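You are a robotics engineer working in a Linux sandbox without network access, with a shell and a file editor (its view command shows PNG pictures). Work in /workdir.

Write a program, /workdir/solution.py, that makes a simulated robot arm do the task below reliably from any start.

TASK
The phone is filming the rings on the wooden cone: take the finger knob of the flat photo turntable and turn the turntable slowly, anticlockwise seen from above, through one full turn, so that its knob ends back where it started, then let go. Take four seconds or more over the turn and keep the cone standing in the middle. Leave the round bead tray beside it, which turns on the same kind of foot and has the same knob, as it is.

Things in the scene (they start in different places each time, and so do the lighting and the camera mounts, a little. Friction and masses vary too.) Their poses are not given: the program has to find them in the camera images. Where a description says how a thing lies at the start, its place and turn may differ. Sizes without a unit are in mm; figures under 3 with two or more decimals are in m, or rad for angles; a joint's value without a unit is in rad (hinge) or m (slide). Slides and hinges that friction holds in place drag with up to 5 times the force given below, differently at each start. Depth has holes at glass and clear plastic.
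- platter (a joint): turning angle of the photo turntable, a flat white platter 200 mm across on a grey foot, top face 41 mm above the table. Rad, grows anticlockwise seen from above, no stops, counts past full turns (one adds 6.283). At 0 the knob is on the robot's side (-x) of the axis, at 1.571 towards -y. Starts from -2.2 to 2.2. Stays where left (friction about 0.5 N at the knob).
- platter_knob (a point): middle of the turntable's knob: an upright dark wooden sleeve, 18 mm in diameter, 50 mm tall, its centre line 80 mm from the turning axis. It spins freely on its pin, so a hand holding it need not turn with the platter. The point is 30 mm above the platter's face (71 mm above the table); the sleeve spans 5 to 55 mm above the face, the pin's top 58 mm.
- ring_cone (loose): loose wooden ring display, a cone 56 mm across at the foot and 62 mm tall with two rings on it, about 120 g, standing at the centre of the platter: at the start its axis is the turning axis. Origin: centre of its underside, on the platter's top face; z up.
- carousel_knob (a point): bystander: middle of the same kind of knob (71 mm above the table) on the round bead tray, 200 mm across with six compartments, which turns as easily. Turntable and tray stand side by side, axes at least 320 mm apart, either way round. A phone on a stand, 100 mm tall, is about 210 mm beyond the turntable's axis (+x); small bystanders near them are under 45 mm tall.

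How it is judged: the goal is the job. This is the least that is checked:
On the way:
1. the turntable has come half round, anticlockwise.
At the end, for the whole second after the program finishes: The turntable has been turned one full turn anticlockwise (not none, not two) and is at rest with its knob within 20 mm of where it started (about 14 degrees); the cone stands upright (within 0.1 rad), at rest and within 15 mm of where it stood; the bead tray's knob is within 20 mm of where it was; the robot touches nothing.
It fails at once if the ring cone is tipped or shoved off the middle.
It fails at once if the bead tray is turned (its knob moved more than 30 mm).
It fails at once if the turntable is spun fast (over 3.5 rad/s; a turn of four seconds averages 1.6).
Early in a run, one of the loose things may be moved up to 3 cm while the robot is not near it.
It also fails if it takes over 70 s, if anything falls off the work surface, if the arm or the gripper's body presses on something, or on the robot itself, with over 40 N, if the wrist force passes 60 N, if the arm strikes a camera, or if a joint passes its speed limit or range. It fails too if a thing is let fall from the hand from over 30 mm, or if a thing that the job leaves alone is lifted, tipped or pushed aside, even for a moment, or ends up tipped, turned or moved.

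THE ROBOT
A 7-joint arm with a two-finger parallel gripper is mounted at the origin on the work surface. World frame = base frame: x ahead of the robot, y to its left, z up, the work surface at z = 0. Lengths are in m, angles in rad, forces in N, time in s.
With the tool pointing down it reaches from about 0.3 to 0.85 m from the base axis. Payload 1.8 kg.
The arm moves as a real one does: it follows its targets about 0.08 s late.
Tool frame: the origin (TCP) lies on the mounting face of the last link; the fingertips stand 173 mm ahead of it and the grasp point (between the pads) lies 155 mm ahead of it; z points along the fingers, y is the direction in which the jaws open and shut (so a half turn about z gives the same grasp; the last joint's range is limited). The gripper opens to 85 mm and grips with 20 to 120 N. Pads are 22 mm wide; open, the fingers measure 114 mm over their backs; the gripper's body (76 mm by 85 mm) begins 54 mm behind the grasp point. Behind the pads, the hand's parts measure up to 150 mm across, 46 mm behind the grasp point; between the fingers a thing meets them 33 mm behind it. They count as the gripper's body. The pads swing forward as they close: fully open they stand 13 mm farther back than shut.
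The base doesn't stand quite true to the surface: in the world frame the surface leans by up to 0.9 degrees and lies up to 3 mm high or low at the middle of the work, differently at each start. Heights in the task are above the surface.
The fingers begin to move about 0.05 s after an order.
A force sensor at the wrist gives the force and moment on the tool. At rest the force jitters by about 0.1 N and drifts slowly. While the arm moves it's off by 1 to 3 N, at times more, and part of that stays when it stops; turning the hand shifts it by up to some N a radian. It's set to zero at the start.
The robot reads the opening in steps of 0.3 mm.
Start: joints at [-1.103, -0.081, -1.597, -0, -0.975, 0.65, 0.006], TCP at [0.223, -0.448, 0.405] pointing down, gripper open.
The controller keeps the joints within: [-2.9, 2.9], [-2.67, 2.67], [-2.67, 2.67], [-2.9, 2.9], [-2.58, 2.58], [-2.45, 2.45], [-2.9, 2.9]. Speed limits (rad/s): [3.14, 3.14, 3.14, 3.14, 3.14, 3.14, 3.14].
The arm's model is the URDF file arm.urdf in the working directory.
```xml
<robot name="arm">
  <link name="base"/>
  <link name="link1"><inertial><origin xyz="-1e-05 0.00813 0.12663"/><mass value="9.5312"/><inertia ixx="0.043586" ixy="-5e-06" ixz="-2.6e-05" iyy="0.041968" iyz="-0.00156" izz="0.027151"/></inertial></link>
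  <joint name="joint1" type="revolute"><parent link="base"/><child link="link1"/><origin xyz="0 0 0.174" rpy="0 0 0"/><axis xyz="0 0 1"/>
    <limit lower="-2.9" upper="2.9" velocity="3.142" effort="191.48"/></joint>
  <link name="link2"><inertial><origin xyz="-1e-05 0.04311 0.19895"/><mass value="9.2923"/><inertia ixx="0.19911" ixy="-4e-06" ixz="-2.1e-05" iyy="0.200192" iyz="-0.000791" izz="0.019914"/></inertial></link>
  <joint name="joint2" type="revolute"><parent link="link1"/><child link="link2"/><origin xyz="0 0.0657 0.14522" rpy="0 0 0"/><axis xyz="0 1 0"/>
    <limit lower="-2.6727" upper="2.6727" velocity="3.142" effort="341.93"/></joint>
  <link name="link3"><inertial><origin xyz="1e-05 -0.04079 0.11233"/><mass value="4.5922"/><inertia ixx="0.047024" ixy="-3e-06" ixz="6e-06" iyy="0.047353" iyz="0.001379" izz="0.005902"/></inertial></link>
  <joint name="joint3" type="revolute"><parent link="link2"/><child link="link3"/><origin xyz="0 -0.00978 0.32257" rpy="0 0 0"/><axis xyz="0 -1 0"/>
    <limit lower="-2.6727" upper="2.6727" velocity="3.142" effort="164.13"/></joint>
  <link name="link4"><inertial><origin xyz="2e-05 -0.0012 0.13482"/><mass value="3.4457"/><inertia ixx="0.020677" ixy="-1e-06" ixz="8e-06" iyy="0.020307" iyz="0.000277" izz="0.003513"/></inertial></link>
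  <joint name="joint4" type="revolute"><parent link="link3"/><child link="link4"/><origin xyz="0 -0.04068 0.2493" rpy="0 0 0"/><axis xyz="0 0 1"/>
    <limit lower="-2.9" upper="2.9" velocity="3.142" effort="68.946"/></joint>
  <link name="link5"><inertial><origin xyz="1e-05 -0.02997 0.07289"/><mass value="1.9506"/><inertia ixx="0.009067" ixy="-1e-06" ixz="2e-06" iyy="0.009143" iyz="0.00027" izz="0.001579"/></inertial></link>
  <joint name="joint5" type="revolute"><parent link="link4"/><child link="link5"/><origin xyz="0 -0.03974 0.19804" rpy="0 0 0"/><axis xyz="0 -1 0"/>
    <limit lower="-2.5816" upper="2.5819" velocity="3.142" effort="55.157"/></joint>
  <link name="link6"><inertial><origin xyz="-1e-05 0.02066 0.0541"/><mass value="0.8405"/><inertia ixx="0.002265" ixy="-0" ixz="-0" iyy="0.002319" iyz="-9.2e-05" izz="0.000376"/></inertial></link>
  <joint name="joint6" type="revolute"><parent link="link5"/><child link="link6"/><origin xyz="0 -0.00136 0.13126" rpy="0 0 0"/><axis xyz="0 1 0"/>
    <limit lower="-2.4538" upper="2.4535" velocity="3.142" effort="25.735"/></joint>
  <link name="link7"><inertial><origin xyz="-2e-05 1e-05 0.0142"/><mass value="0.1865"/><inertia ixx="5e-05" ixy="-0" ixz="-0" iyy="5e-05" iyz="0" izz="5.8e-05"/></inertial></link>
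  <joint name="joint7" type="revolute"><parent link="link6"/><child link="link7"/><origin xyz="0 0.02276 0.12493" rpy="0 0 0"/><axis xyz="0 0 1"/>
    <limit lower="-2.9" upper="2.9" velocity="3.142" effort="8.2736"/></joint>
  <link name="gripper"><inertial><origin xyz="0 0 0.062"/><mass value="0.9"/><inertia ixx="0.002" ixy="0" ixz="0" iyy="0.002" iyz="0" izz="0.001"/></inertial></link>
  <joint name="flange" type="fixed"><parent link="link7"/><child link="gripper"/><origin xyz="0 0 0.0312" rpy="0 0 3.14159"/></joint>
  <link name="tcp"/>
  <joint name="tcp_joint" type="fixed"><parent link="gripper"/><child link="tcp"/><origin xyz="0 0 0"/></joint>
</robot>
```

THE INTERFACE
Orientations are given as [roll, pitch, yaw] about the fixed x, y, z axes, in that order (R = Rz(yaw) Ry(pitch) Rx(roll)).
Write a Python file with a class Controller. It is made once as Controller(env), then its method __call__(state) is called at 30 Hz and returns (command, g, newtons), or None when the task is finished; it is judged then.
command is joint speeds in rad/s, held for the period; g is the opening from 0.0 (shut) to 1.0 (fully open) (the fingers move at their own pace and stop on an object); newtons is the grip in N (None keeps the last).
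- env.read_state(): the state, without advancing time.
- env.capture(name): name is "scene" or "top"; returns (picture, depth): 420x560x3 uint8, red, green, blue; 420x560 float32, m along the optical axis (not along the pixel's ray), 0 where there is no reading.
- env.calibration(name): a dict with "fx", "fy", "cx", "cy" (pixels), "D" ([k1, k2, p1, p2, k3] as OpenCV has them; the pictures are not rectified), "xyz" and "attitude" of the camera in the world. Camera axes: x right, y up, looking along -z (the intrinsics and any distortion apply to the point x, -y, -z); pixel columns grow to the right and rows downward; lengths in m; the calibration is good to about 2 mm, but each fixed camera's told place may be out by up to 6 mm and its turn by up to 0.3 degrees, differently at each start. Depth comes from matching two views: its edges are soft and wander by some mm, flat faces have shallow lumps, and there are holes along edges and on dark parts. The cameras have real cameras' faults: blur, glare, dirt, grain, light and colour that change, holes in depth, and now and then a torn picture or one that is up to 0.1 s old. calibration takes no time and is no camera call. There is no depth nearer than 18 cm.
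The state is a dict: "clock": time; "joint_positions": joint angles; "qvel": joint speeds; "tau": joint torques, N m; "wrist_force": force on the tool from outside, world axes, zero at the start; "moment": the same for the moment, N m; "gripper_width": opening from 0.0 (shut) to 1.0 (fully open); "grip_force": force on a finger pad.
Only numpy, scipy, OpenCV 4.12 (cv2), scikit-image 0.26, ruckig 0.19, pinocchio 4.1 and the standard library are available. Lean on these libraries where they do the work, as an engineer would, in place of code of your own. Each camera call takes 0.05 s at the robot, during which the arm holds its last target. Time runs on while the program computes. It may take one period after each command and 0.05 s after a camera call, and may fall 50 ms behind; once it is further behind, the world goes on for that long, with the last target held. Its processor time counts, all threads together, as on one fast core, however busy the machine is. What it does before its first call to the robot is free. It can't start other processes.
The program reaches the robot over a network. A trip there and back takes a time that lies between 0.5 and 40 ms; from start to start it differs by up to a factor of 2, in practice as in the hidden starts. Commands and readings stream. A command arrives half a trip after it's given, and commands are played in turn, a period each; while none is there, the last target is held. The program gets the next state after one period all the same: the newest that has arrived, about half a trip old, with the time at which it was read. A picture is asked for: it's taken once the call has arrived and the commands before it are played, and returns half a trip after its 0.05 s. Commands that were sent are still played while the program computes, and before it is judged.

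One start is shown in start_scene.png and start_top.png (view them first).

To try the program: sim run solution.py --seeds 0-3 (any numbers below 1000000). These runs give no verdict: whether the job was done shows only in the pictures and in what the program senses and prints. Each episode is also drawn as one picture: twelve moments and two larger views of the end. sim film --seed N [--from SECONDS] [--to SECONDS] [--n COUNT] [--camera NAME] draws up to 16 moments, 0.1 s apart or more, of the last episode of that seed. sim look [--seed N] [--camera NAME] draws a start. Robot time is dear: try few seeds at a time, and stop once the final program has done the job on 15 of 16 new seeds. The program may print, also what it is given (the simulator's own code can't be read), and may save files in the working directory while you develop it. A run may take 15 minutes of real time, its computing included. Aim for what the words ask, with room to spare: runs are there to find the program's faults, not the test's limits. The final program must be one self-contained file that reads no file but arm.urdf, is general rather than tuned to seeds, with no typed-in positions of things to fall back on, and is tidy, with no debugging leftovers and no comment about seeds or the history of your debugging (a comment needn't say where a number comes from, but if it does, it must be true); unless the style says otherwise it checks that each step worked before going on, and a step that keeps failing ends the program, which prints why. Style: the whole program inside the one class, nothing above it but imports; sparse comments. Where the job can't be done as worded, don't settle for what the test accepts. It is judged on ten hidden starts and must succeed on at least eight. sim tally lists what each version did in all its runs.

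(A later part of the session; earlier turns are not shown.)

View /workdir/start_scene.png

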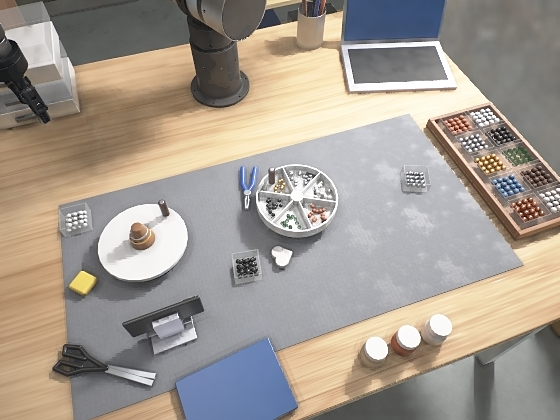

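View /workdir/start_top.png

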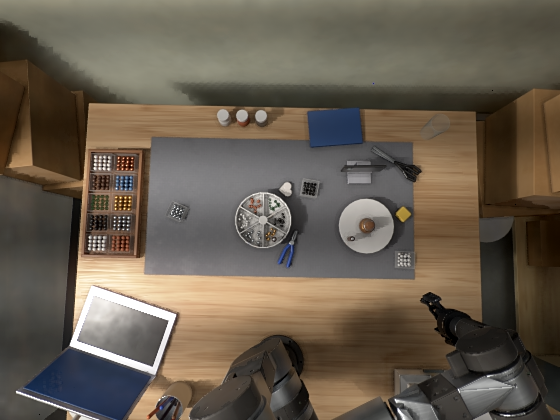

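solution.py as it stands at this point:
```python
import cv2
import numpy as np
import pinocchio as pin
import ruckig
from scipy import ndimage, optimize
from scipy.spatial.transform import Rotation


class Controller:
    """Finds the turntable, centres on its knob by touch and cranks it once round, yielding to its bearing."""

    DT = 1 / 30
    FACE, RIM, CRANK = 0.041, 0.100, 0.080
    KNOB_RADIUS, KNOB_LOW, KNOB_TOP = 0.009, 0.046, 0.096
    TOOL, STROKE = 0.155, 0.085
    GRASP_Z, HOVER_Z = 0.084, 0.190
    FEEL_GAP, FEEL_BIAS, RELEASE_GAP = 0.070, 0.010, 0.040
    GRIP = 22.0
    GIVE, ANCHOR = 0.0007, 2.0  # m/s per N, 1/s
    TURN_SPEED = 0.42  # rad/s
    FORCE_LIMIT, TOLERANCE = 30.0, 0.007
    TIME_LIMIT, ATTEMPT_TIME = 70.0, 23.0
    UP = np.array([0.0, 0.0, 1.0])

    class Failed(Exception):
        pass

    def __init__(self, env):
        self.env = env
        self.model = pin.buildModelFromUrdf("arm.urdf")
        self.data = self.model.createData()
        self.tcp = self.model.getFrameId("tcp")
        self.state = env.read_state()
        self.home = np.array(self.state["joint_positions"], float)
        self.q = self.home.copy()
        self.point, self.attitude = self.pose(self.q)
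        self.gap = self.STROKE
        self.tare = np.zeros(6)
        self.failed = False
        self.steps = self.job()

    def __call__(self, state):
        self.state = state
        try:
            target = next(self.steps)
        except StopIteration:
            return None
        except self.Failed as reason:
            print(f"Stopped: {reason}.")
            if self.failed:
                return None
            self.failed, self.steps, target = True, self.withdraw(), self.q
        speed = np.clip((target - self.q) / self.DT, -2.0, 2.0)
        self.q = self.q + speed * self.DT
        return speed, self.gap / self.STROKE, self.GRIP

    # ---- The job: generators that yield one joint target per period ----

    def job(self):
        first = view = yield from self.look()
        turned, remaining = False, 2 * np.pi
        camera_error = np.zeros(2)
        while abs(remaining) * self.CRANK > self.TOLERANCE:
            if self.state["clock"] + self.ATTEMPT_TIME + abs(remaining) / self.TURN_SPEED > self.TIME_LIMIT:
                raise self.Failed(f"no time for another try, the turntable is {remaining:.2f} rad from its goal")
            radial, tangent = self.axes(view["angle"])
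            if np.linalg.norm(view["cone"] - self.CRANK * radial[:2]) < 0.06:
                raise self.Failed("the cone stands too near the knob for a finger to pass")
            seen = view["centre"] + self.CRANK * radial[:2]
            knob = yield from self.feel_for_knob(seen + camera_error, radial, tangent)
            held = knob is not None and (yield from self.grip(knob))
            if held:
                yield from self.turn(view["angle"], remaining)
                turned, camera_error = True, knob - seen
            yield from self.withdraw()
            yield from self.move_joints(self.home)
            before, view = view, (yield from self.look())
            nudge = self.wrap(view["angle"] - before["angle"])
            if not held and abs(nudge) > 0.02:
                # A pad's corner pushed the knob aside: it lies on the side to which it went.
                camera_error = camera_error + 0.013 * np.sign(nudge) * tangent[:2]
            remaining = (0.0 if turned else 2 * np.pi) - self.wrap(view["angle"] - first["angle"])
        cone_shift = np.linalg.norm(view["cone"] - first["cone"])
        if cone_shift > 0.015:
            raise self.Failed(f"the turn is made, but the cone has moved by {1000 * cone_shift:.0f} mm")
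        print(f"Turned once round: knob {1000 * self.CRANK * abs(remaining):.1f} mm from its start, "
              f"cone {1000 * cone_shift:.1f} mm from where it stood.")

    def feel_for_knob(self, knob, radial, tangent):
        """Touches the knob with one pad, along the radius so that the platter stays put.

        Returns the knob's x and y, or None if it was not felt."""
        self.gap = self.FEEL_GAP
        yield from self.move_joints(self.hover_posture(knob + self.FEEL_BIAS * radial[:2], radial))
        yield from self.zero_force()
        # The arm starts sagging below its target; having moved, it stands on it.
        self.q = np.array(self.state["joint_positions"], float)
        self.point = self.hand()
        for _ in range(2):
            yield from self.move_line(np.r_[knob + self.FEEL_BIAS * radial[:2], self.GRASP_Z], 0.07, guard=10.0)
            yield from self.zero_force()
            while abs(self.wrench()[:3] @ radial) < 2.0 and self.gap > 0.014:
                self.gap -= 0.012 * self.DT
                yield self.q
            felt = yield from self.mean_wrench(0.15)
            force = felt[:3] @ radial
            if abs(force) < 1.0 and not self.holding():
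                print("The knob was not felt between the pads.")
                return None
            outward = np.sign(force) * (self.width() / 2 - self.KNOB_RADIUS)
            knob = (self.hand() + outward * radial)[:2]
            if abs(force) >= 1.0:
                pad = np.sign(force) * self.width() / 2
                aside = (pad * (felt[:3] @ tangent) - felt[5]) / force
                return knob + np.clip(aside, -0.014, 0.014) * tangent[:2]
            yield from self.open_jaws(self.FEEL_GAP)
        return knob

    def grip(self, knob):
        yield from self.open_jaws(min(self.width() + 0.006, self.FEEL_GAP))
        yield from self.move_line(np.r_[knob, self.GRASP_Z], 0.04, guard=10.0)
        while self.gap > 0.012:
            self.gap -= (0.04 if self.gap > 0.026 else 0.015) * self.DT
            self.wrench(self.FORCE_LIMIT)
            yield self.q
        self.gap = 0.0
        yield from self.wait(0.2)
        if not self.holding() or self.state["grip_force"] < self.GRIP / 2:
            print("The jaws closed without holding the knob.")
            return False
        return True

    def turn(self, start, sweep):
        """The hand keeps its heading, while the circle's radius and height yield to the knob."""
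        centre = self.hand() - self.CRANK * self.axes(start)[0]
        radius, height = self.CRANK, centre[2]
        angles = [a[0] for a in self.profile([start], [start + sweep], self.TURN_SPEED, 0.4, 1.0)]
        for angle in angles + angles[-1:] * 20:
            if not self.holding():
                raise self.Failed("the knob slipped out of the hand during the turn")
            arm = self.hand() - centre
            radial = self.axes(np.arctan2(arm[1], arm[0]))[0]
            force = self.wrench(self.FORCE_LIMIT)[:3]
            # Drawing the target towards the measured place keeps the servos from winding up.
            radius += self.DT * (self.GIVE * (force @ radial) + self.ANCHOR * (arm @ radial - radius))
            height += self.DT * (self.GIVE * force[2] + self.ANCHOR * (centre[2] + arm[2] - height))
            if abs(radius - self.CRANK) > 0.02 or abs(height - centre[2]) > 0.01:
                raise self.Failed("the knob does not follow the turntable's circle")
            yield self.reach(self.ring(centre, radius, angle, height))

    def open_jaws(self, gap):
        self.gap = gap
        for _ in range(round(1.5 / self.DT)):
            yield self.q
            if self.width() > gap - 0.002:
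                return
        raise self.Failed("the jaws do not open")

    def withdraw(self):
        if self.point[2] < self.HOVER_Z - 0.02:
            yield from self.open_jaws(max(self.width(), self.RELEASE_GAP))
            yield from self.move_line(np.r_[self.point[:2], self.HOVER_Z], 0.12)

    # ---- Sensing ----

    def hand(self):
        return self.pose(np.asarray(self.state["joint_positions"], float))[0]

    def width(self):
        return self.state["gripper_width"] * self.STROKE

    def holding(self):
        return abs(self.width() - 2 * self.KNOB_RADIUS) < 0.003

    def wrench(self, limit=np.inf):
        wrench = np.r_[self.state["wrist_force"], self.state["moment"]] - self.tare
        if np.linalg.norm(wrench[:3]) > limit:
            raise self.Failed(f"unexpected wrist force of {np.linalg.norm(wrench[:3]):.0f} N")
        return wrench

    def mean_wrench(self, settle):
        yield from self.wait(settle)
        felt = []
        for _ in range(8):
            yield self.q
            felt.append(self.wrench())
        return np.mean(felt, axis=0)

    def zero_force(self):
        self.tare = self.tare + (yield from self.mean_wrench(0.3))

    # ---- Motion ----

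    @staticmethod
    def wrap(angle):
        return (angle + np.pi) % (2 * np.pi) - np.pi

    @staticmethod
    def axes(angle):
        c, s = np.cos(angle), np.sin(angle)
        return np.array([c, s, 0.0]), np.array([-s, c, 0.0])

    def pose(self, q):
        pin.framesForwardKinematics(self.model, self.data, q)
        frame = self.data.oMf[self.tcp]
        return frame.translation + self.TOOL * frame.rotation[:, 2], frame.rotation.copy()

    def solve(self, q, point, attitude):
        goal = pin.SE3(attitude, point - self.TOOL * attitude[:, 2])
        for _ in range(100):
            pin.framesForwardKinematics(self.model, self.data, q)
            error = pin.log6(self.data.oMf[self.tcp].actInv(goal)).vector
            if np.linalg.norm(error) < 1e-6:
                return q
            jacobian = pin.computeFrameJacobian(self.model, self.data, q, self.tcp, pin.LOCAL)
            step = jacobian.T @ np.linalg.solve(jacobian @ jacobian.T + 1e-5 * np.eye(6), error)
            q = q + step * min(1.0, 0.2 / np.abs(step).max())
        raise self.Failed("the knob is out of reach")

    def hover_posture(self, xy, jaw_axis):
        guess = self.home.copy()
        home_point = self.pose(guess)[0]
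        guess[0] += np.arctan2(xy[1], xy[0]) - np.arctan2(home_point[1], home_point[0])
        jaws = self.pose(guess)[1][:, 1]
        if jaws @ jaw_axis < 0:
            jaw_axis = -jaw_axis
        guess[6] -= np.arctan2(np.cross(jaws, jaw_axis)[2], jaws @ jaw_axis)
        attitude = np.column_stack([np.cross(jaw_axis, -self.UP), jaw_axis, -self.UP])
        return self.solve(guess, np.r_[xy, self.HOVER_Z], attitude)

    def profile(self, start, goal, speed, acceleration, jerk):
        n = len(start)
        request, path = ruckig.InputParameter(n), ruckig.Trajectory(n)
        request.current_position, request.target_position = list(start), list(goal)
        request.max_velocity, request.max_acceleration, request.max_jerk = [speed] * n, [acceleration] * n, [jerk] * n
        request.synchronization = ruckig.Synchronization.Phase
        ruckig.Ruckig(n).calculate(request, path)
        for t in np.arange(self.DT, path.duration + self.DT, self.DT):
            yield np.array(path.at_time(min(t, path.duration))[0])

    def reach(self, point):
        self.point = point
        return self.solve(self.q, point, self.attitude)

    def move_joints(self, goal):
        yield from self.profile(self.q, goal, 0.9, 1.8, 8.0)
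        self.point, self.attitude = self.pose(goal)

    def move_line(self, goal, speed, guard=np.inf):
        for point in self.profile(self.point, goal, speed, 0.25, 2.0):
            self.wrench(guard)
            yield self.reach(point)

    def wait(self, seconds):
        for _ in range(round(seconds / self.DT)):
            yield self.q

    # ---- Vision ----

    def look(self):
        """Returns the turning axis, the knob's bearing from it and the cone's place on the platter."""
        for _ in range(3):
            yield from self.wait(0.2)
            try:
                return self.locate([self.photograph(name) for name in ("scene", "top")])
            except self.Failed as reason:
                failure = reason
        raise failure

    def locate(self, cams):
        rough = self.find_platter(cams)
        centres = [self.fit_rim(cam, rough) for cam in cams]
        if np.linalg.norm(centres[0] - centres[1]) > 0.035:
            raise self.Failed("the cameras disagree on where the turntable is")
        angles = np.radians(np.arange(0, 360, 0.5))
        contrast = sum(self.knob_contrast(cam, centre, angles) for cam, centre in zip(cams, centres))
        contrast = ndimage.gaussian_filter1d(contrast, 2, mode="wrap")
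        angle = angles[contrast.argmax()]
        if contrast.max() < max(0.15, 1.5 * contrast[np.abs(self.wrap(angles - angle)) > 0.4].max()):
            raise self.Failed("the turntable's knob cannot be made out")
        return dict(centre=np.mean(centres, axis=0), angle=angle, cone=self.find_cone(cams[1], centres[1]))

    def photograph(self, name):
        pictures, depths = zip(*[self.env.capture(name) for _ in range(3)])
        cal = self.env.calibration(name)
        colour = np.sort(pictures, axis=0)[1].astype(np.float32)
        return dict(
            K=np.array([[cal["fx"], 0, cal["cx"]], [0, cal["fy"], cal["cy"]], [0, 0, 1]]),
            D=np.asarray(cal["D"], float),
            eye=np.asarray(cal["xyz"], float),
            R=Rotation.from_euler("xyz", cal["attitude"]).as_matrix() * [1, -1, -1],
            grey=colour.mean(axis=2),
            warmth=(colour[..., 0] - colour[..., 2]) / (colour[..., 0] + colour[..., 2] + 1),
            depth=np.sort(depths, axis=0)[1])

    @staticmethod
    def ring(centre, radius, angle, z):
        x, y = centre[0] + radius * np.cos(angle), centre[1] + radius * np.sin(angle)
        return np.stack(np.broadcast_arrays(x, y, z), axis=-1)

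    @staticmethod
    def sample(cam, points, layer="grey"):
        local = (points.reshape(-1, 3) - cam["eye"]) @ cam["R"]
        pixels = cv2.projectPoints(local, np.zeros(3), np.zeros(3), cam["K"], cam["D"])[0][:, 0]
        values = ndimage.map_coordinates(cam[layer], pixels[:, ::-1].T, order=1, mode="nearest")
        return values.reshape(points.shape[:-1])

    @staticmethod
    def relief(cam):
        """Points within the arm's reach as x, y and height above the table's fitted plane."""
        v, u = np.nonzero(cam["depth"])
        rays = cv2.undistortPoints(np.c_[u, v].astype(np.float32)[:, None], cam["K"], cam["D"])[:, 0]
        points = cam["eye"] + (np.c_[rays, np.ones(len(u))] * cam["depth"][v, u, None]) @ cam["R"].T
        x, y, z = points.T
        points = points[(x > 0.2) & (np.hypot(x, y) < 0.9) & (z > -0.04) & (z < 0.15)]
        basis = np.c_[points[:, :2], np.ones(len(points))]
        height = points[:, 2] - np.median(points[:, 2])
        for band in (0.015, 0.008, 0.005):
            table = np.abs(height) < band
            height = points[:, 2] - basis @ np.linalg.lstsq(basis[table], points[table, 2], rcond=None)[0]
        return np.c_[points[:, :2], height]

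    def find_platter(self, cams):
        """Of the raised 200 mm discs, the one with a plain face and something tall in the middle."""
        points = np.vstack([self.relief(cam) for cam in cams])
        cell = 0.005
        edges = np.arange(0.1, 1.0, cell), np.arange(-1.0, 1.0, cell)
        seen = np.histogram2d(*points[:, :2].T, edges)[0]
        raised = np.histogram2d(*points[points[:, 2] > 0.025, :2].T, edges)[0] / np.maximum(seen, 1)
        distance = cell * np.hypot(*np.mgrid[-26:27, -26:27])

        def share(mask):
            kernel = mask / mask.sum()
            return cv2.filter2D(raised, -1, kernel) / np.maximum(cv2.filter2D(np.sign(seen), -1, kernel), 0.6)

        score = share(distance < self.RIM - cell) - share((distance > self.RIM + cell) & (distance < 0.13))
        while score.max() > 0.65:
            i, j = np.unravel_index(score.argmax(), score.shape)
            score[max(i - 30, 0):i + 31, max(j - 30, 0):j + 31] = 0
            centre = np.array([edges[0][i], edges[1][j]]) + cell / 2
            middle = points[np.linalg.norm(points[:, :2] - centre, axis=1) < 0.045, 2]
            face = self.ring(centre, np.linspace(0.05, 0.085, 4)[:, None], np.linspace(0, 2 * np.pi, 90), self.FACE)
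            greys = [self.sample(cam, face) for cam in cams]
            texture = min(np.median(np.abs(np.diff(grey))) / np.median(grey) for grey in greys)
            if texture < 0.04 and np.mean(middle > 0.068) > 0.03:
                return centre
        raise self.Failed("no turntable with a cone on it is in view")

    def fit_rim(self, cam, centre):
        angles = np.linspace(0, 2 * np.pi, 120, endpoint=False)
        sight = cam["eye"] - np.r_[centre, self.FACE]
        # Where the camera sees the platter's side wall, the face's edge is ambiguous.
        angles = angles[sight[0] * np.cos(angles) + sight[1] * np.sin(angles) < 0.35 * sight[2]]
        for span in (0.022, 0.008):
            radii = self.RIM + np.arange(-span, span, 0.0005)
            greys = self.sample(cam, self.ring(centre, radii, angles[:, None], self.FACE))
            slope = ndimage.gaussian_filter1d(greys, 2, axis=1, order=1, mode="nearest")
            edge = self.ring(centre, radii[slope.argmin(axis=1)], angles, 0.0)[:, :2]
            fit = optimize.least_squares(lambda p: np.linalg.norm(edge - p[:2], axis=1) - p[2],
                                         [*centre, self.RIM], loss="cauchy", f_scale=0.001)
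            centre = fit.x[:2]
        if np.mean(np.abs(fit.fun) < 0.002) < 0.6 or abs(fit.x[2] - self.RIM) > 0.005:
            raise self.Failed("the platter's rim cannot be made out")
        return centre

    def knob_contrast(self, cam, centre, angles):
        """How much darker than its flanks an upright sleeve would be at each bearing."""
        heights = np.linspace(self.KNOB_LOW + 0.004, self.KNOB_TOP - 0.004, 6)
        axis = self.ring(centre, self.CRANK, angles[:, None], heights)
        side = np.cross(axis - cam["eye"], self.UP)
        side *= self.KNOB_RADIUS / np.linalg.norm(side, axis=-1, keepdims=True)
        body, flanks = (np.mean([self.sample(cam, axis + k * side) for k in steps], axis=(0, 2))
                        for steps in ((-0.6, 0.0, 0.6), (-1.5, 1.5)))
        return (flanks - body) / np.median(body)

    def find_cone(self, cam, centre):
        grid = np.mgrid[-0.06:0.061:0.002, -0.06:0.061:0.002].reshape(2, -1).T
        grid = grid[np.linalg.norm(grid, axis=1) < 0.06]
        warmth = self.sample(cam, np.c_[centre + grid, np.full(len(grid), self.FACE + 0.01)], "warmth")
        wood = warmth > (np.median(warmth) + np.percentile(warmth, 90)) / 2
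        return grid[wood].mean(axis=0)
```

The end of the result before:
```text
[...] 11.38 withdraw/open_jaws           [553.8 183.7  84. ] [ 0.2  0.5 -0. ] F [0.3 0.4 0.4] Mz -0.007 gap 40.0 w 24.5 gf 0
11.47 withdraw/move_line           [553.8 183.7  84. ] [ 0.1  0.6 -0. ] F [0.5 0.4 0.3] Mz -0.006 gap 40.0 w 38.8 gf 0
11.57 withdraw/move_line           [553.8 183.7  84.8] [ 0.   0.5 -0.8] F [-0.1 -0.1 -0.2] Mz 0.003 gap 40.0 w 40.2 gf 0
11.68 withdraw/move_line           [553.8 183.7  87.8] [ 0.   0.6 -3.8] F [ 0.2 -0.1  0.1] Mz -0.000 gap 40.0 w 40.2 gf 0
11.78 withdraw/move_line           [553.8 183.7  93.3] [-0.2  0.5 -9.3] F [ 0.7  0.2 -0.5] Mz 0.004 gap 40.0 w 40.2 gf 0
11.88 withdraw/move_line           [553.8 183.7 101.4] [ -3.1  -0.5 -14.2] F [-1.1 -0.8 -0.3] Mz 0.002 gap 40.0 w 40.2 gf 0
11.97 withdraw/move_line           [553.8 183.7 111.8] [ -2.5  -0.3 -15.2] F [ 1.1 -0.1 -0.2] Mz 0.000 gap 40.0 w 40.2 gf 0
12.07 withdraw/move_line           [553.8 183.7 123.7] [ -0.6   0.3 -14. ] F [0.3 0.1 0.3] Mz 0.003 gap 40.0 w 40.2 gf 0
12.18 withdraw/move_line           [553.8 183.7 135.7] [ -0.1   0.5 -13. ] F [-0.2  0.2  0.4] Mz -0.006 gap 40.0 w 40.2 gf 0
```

```bash
cd /workdir; python - <<'E'
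s=open('solution.py').read()
a=s.index("        for _ in range(2):\n            yield from self.move_line(np.r_[knob + self.FEEL"); b=s.index("    def grip(self")
s=s[:a]+'''        for _ in range(3):
            yield from self.move_line(np.r_[knob + self.FEEL_BIAS * radial[:2], self.GRASP_Z], 0.07, guard=10.0)
            yield from self.zero_force()
            while np.linalg.norm(self.wrench(self.FORCE_LIMIT)[:2]) < 2.0 and self.gap > 0.014:
                self.gap -= 0.012 * self.DT
                yield self.q
            felt = yield from self.mean_wrench(0.15)
            along, across = felt[:3] @ radial, felt[:3] @ tangent
            if abs(along) > max(1.0, abs(across)):
                # One pad's face: the opening gives the radial place, the moment the place across the pad.
                pad = np.sign(along) * self.width() / 2
                aside = np.clip((pad * across - felt[5]) / along, -0.014, 0.014)
                return (self.hand() + (pad - np.sign(along) * self.KNOB_RADIUS) * radial + aside * tangent)[:2]
            if self.state["grip_force"] > self.GRIP / 4:  # both pads at once
                knob = self.hand()[:2]
            elif abs(across) > 0.3:  # a pad's corner
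                knob = knob - 0.015 * np.sign(across) * tangent[:2]
            else:
                break
            yield from self.open_jaws(self.FEEL_GAP)
        print("The knob was not felt between the pads.")
        return None

'''+s[b:]
a=s.index("            before, view = view"); b=s.index("            remaining = (0.0")
s=s[:a]+"            view = yield from self.look()\n"+s[b:]
s=s.replace('''            held = knob is not None and (yield from self.grip(knob))
            if held:
                yield from self.turn(view["angle"], remaining)
''','''            if knob is not None and (yield from self.grip(knob)):
                if self.state["clock"] + abs(remaining) / self.TURN_SPEED + self.FINISH_TIME > self.TIME_LIMIT:
                    raise self.Failed("the knob is held, but no time is left for the turn")
                yield from self.turn(view["angle"], remaining)
''')
s=s.replace("TIME_LIMIT, ATTEMPT_TIME = 70.0, 23.0","TIME_LIMIT, ATTEMPT_TIME, FINISH_TIME = 70.0, 23.0, 9.0")
open('solution.py','w').write(s)
E
./mkdev.sh 0,-0.0125; sim run dev.py --seeds 4; ./mkdev.sh -0.0069,0; sim run dev.py --seeds 3 >/dev/null;  ./mkdev.sh -0.0069,0; sim tally | tail -5; ls -t data | head -1
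```

```text
seed 4: ran (41.13 s, 0.33 s of it while the program computed)
  peaks (forces smoothed over 0.04 s; joint_speed as a share of its limit): {'wrist_N': 7.58, 'joint_speed': 0.29}
  printed:
    t=0.2 view [0.542 0.273] 277.5 [-0.7 -3.7]
     touch: radial 3.1 tangent 16.5
    t=39.3 view [0.542 0.273] 277.5 [-0.8 -3.6]
    Turned once round: knob 0.0 mm from its start, cone 0.2 mm from where it stood.
     feel_for_knob/mean: 0.8s maxF 3.5 grip: 2.0s maxF 3.0 turn: 17.1s maxF 7.9 withdraw: 1.7s maxF 2.4  data/l_1799216034041181022.pkl
seed 4 drawn, picture: /workdir/pics/film_20_4.png
1 run
version 10, dev.py: 1 runs, on seeds 4; peak wrist force 7 N, highest fall 0 mm, largest shift of a thing to be left alone 0 mm
version 11, dev.py: 1 runs, on seeds 4; peak wrist force 4 N, highest fall 0 mm, largest shift of a thing to be left alone 0 mm
version 12, dev.py: 1 runs, on seeds 4; peak wrist force 8 N, highest fall 0 mm, largest shift of a thing to be left alone 0 mm
version 13, dev.py: 1 runs, on seeds 3; peak wrist force 8 N, highest fall 0 mm, largest shift of a thing to be left alone 0 mm
The program as it stands hasn't run.
l_1799216082231757110.pkl
```

```bash
cd /workdir; cat > t4.py <<'E'
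import pickle,glob,numpy as np
from solution import Controller as C
c=C.__new__(C)
np.set_printoptions(precision=1,suppress=True)
for f in sorted(glob.glob('data/l_*'))[2:]:
    log,cams=pickle.load(open(f,'rb')); v=c.locate(cams[0]); r,t=c.axes(v['angle']); k=np.r_[v['centre'],0]+.08*r
    idx=[i for i,l in enumerate(log) if l['ph'].endswith('feel_for_knob/mean_wrench')]
    for j in range(0,len(idx),8):
        L=[log[i+1] for i in idx[j:j+8]]; w=np.mean([l['w'] for l in L],0); al,ac=w[:3]@r,w[:3]@t; W=L[-1]['gripper_width']*.085
        h=(L[-1]['pm']-k)@t; pad=np.sign(al)*W/2; rho=pad-np.sign(al)*.009
        print(v['centre'].round(3)*1e3,'hand %5.1f along %5.2f across %5.2f w %.1f gf %.0f old %5.1f new %5.1f'%(h*1e3,al,ac,W*1e3,L[-1]['grip_force'],(h+(pad*ac-w[5])/al)*1e3,(h+(rho*ac-w[5])/al)*1e3), 'turn' if any(l['ph']=='turn' for l in log) else '', 'end angle diff %.1f'%np.degrees(c.locate(cams[-1])['angle']-v['angle']))
E
python t4.py | sort -s -k1,2
```

```text
[ 506. -236.] hand  -0.5 along -2.31 across -0.13 w 41.5 gf 1 old   1.2 new   1.7 turn end angle diff 0.0
[ 518. -278.] hand -14.5 along  3.14 across -0.66 w 20.6 gf 2 old  -4.1 new  -2.2 turn end angle diff 0.0
[ 518. -278.] hand  -0.2 along -2.30 across -0.12 w 29.7 gf 1 old  -2.5 new  -2.0 turn end angle diff -0.5
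[ 518. -278.] hand  12.2 along -2.58 across  0.92 w 26.8 gf 1 old   2.0 new  -1.3 turn end angle diff 0.0
[ 518. -278.] hand  -0.3 along  0.57 across -0.37 w 17.3 gf 22 old -14.8 new  -9.0 turn end angle diff 0.0
[ 518. -278.] hand  -0.1 along -2.31 across -0.09 w 34.9 gf 1 old  -0.1 new   0.2 turn end angle diff 0.0
[465. 208.] hand  -0.6 along -1.96 across -0.01 w 39.5 gf 1 old   1.7 new   1.8 turn end angle diff -0.5
[482. 174.] hand   8.3 along -2.03 across -0.03 w 46.0 gf 1 old   1.6 new   1.8 turn end angle diff -0.5
[554. 275.] hand  18.8 along -2.57 across  1.10 w 28.1 gf 1 old   9.9 new   6.1 turn end angle diff 0.0
[554. 275.] hand   0.3 along -2.31 across  0.07 w 29.4 gf 1 old   9.4 new   9.1 turn end angle diff 0.0
[554. 275.] hand  -7.0 along -1.77 across -0.17 w 28.4 gf 1 old  11.4 new  12.2 turn end angle diff 0.0
[554. 275.] hand  -9.3 along -2.00 across -1.04 w 26.4 gf 1 old   8.3 new  13.0 turn end angle diff 0.0
[554. 275.] hand -13.1 along -0.17 across -2.26 w 13.7 gf 1 old -48.1 new  70.4  end angle diff 3.0
[554. 275.] hand -11.9 along -0.03 across -1.56 w 13.7 gf 1 old 163.1 new 571.9  end angle diff 3.0
[554. 275.] hand -10.3 along -0.01 across -2.24 w 13.7 gf 1 old  36.5 new 1543.4  end angle diff 3.0
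[554. 275.] hand -13.1 along -0.95 across -2.16 w 20.6 gf 1 old  -5.0 new  15.5 turn end angle diff 0.0
[554. 275.] hand   2.7 along -2.82 across -0.27 w 29.7 gf 1 old   4.0 new   4.9 turn end angle diff 0.0
```

```bash
cd /workdir; python - <<'E'
s=open('solution.py').read()
a=s.index("                # One pad's face"); b=s.index('            if self.state["grip_force"] > self.GRIP / 4')
s=s[:a]+'''                # The sleeve spins freely, so the force passes through its centre, which the moment then locates.
                outward = np.sign(along) * (self.width() / 2 - self.KNOB_RADIUS)
                aside = np.clip((outward * across - felt[5]) / along, -0.016, 0.016)
                return (self.hand() + outward * radial + aside * tangent)[:2]
'''+s[b:]
s=s.replace("[:2]) < 2.0 and self.gap","[:2]) < self.TOUCH and self.gap").replace("    GRIP = 22.0\n","    TOUCH, GRIP = 3.5, 22.0\n")
open('solution.py','w').write(s)
E
python -m pyflakes solution.py 2>/dev/null; sim run solution.py --seeds 100-107
```

```text
seed 100: ran (34.88 s, 0.44 s of it while the program computed)
  peaks (forces smoothed over 0.04 s; joint_speed as a share of its limit): {'wrist_N': 6.83, 'joint_speed': 0.29}
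  printed:
    Turned once round: knob 0.0 mm from its start, cone 0.2 mm from where it stood.
seed 101: ran (34.36 s, 0.32 s of it while the program computed)
  peaks (forces smoothed over 0.04 s; joint_speed as a share of its limit): {'wrist_N': 6.32, 'joint_speed': 0.29}
  printed:
    Turned once round: knob 0.7 mm from its start, cone 0.1 mm from where it stood.
seed 102: ran (34.89 s, 0.28 s of it while the program computed)
  peaks (forces smoothed over 0.04 s; joint_speed as a share of its limit): {'wrist_N': 7.45, 'joint_speed': 0.29}
  printed:
    Turned once round: knob 0.0 mm from its start, cone 0.1 mm from where it stood.
seed 103: ran (33.04 s, 0.33 s of it while the program computed)
  peaks (forces smoothed over 0.04 s; joint_speed as a share of its limit): {'wrist_N': 5.98, 'joint_speed': 0.29}
  printed:
    Turned once round: knob 0.7 mm from its start, cone 0.1 mm from where it stood.
seed 104: ran (34.88 s, 0.33 s of it while the program computed)
  peaks (forces smoothed over 0.04 s; joint_speed as a share of its limit): {'wrist_N': 5.84, 'joint_speed': 0.29}
  printed:
    Turned once round: knob 0.0 mm from its start, cone 0.1 mm from where it stood.
seed 105: ran (35.45 s, 0.41 s of it while the program computed)
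  peaks (forces smoothed over 0.04 s; joint_speed as a share of its limit): {'wrist_N': 5.95, 'joint_speed': 0.29}
  printed:
    Turned once round: knob 0.0 mm from its start, cone 0.2 mm from where it stood.
seed 106: ran (35.22 s, 0.47 s of it while the program computed)
  peaks (forces smoothed over 0.04 s; joint_speed as a share of its limit): {'wrist_N': 6.77, 'joint_speed': 0.29}
  printed:
    Turned once round: knob 0.7 mm from its start, cone 0.1 mm from where it stood.
seed 107: ran (35.81 s, 0.4 s of it while the program computed)
  peaks (forces smoothed over 0.04 s; joint_speed as a share of its limit): {'wrist_N': 6.75, 'joint_speed': 0.29}
  printed:
    Turned once round: knob 0.0 mm from its start, cone 0.1 mm from where it stood.
seed 100 drawn, picture: /workdir/pics/film_29_100.png
seed 101 drawn, picture: /workdir/pics/film_29_101.png
seed 102 drawn, picture: /workdir/pics/film_29_102.png
seed 103 drawn, picture: /workdir/pics/film_29_103.png
seed 104 drawn, picture: /workdir/pics/film_29_104.png
seed 105 drawn, picture: /workdir/pics/film_29_105.png
seed 106 drawn, picture: /workdir/pics/film_29_106.png
seed 107 drawn, picture: /workdir/pics/film_29_107.png
8 run
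```

```bash
cd /workdir; sim run solution.py --seeds 108-115 | grep -v drawn; sim tally | tail -4; python - <<'E'
import cv2,glob,numpy as np
for k,rg in enumerate((range(100,108),range(108,116))):
    rows=[]
    for s in rg:
        im=cv2.imread(glob.glob(f'pics/film_*_{s}.png')[0])
        T=[im[225*(i//4):225*(i//4)+225,300*(i%4):300*(i%4)+300][:190,10:250] for i in (0,4,5,6,7,8,9,11)]
        rows.append(np.hstack(T))
    cv2.imwrite(f'pics/all{k}.png',np.vstack(rows))
E
```

View /workdir/pics/all0.png

View /workdir/pics/all1.png

```text
seed 108: ran (35.29 s, 0.38 s of it while the program computed)
  peaks (forces smoothed over 0.04 s; joint_speed as a share of its limit): {'wrist_N': 5.48, 'joint_speed': 0.29}
  printed:
    Turned once round: knob 0.0 mm from its start, cone 0.1 mm from where it stood.
seed 109: ran (34.08 s, 0.37 s of it while the program computed)
  peaks (forces smoothed over 0.04 s; joint_speed as a share of its limit): {'wrist_N': 7.35, 'joint_speed': 0.29}
  printed:
    Turned once round: knob 0.0 mm from its start, cone 0.1 mm from where it stood.
seed 110: ran (33.14 s, 0.33 s of it while the program computed)
  peaks (forces smoothed over 0.04 s; joint_speed as a share of its limit): {'wrist_N': 6.92, 'joint_speed': 0.29}
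  printed:
    Turned once round: knob 0.0 mm from its start, cone 0.1 mm from where it stood.
seed 111: ran (34.83 s, 0.35 s of it while the program computed)
  peaks (forces smoothed over 0.04 s; joint_speed as a share of its limit): {'wrist_N': 6.22, 'joint_speed': 0.29}
  printed:
    Turned once round: knob 0.7 mm from its start, cone 0.1 mm from where it stood.
seed 112: ran (34.63 s, 0.35 s of it while the program computed)
  peaks (forces smoothed over 0.04 s; joint_speed as a share of its limit): {'wrist_N': 7.45, 'joint_speed': 0.29}
  printed:
    Turned once round: knob 0.7 mm from its start, cone 0.2 mm from where it stood.
seed 113: ran (34.9 s, 0.33 s of it while the program computed)
  peaks (forces smoothed over 0.04 s; joint_speed as a share of its limit): {'wrist_N': 8.28, 'joint_speed': 0.29}
  printed:
    Turned once round: knob 0.0 mm from its start, cone 0.1 mm from where it stood.
seed 114: ran (33.56 s, 0.32 s of it while the program computed)
  peaks (forces smoothed over 0.04 s; joint_speed as a share of its limit): {'wrist_N': 5.77, 'joint_speed': 0.29}
  printed:
    Turned once round: knob 0.0 mm from its start, cone 0.2 mm from where it stood.
seed 115: ran (32.4 s, 0.39 s of it while the program computed)
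  peaks (forces smoothed over 0.04 s; joint_speed as a share of its limit): {'wrist_N': 5.9, 'joint_speed': 0.23}
  printed:
    Turned once round: knob 0.0 mm from its start, cone 0.1 mm from where it stood.
8 run
version 11, dev.py: 1 runs, on seeds 4; peak wrist force 4 N, highest fall 0 mm, largest shift of a thing to be left alone 0 mm
version 12, dev.py: 1 runs, on seeds 4; peak wrist force 8 N, highest fall 0 mm, largest shift of a thing to be left alone 0 mm
version 13, dev.py: 1 runs, on seeds 3; peak wrist force 8 N, highest fall 0 mm, largest shift of a thing to be left alone 0 mm
version 14, solution.py as it stands: 16 runs, on seeds 100-115; peak wrist force 8 N, highest fall 0 mm, largest shift of a thing to be left alone 0 mm
```

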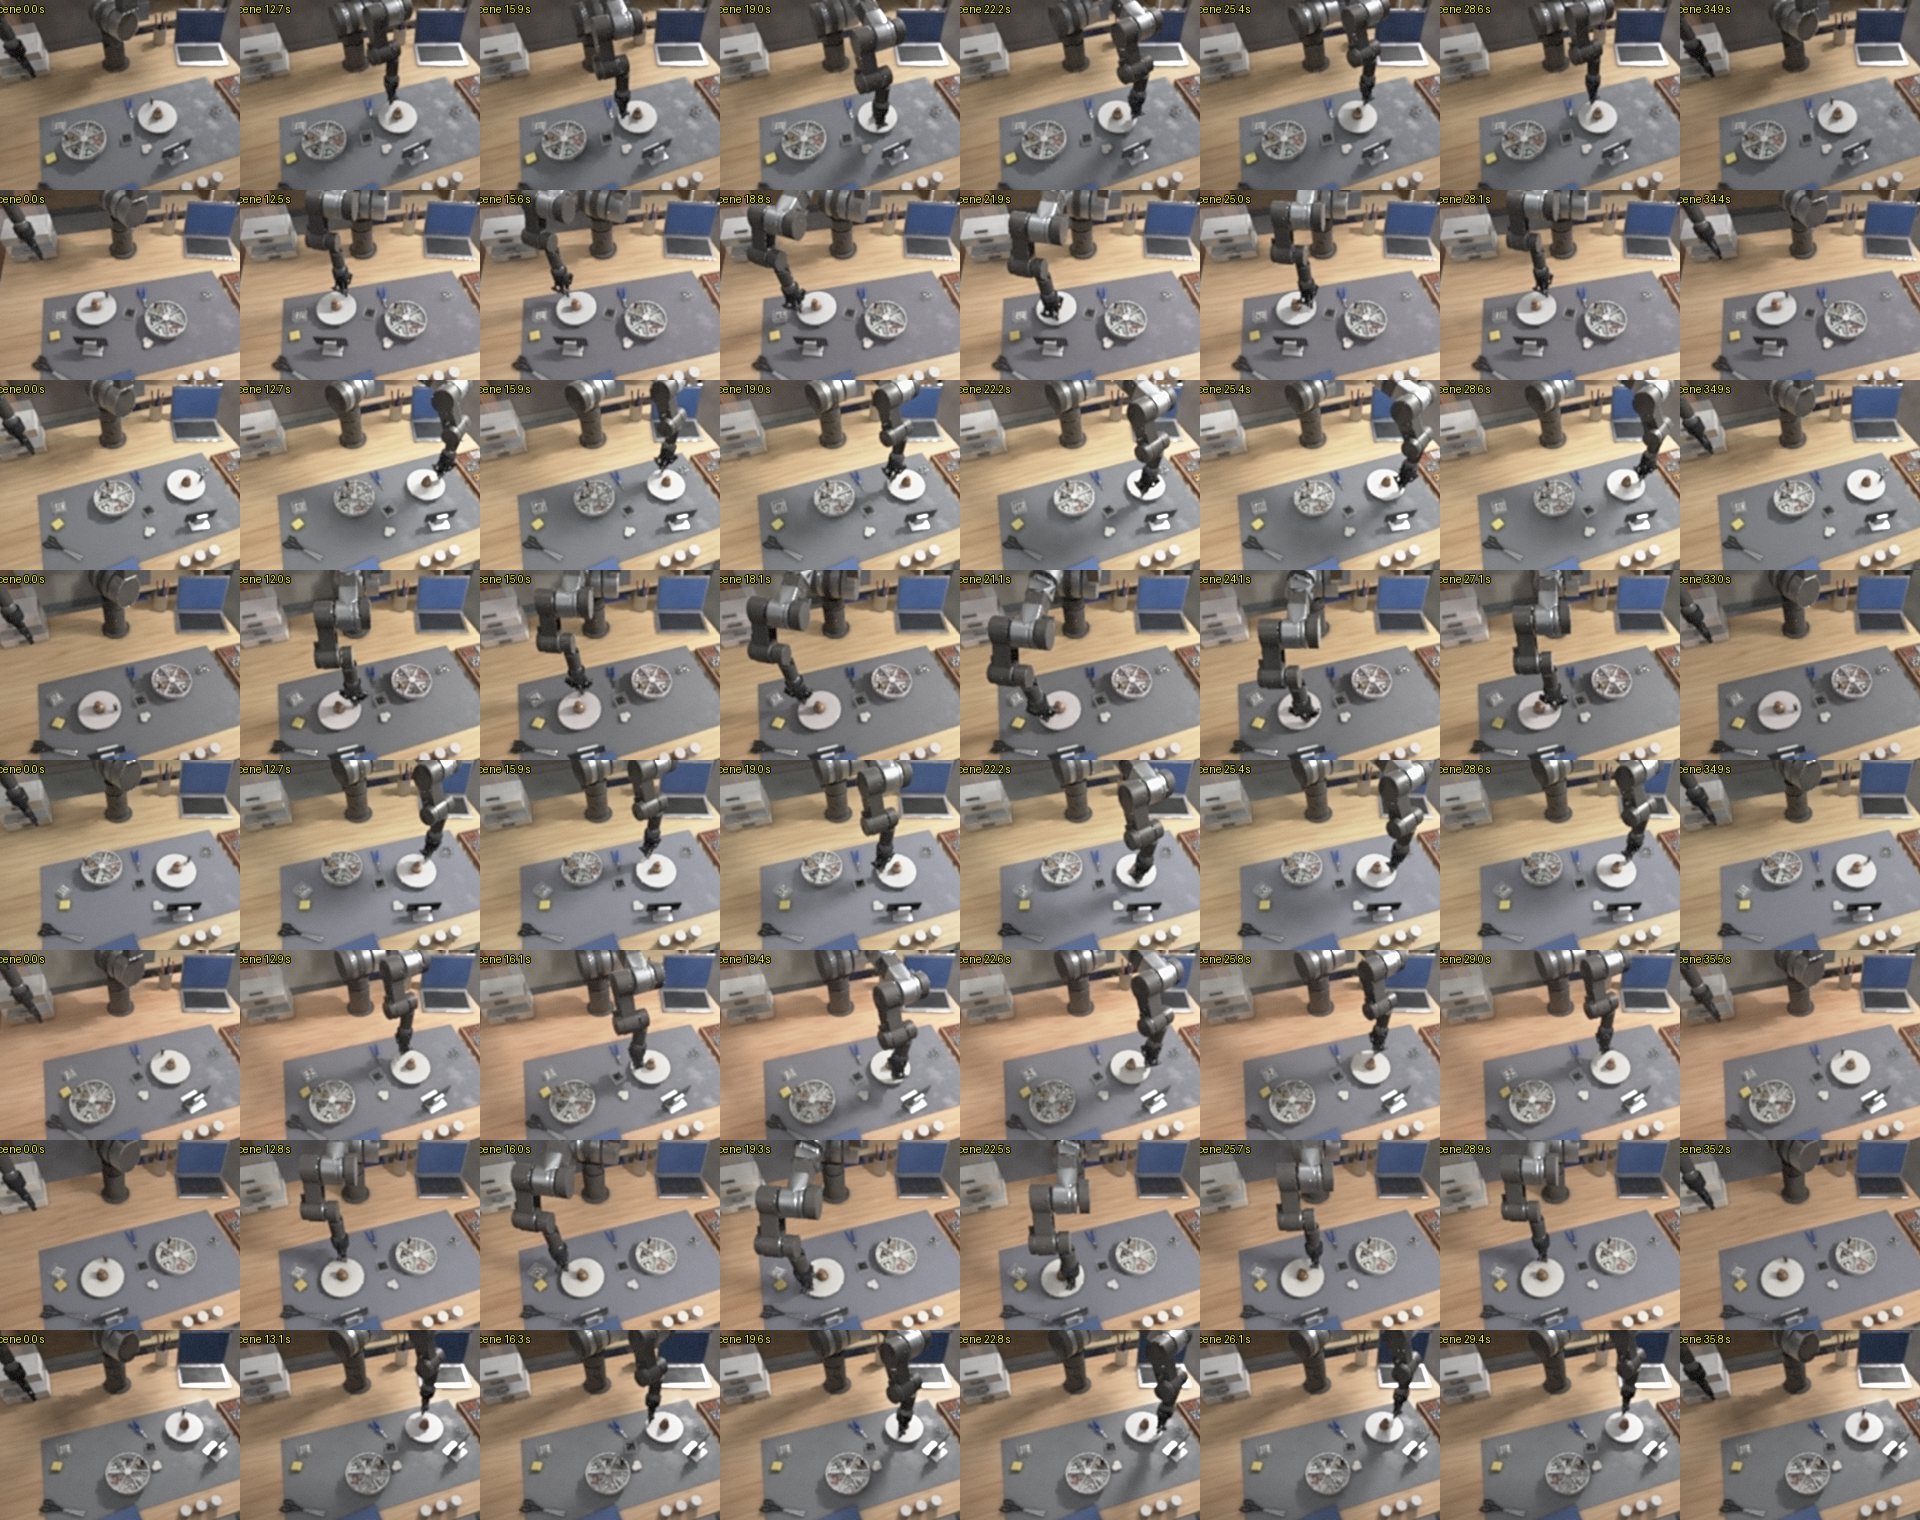

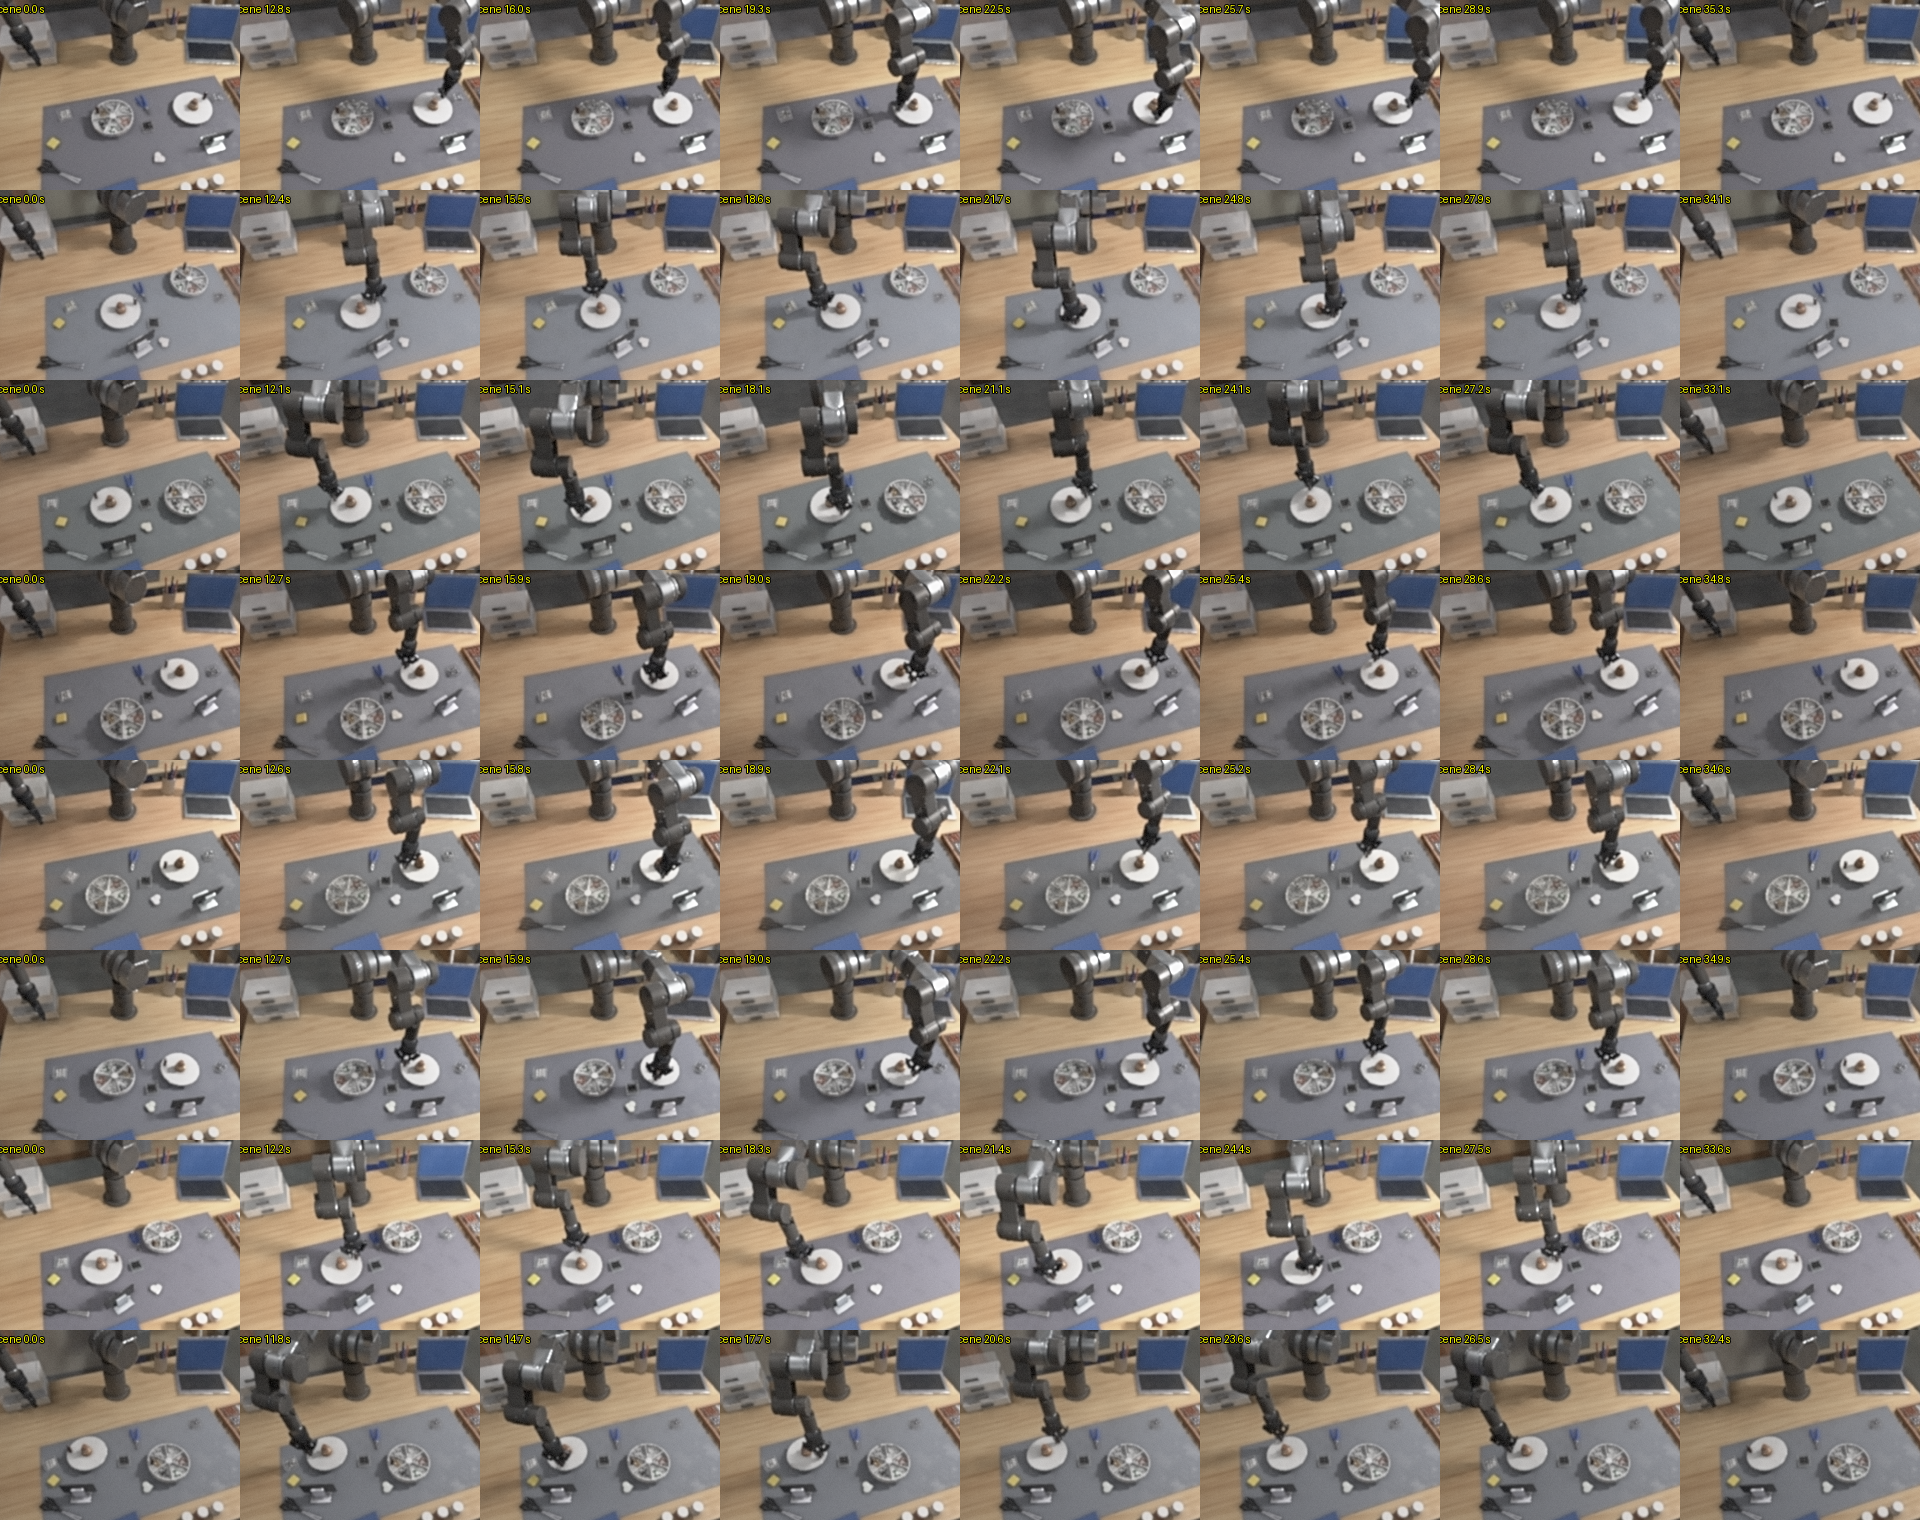

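```bash
cd /workdir; rm -rf dev.py grab.py mkdev.sh pj.py pl.py t?.py v1.py vis.py data __pycache__; ls; grep -n "#\|print" solution.py; sim tally | tail -1
```

```text
arm.urdf
pics
solution.py
start_scene.png
start_top.png
19:    GIVE, ANCHOR = 0.0007, 2.0  # m/s per N, 1/s
20:    TURN_SPEED = 0.42  # rad/s
49:            print(f"Stopped: {reason}.")
57:    # ---- The job: generators that yield one joint target per period ----
83:        print(f"Turned once round: knob {1000 * self.CRANK * abs(remaining):.1f} mm from its start, "
93:        # The arm starts sagging below its target; having moved, it stands on it.
105:                # The sleeve spins freely, so the force passes through its centre, which the moment then locates.
109:            if self.state["grip_force"] > self.GRIP / 4:  # both pads at once
111:            elif abs(across) > 0.3:  # a pad's corner
116:        print("The knob was not felt between the pads.")
129:            print("The jaws closed without holding the knob.")
144:            # Drawing the target towards the measured place keeps the servos from winding up.
164:    # ---- Sensing ----
192:    # ---- Motion ----
258:    # ---- Vision ----
352:        # Where the camera sees the platter's side wall, the face's edge is ambiguous.
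version 14, solution.py as it stands: 16 runs, on seeds 100-115; peak wrist force 8 N, highest fall 0 mm, largest shift of a thing to be left alone 0 mm
```

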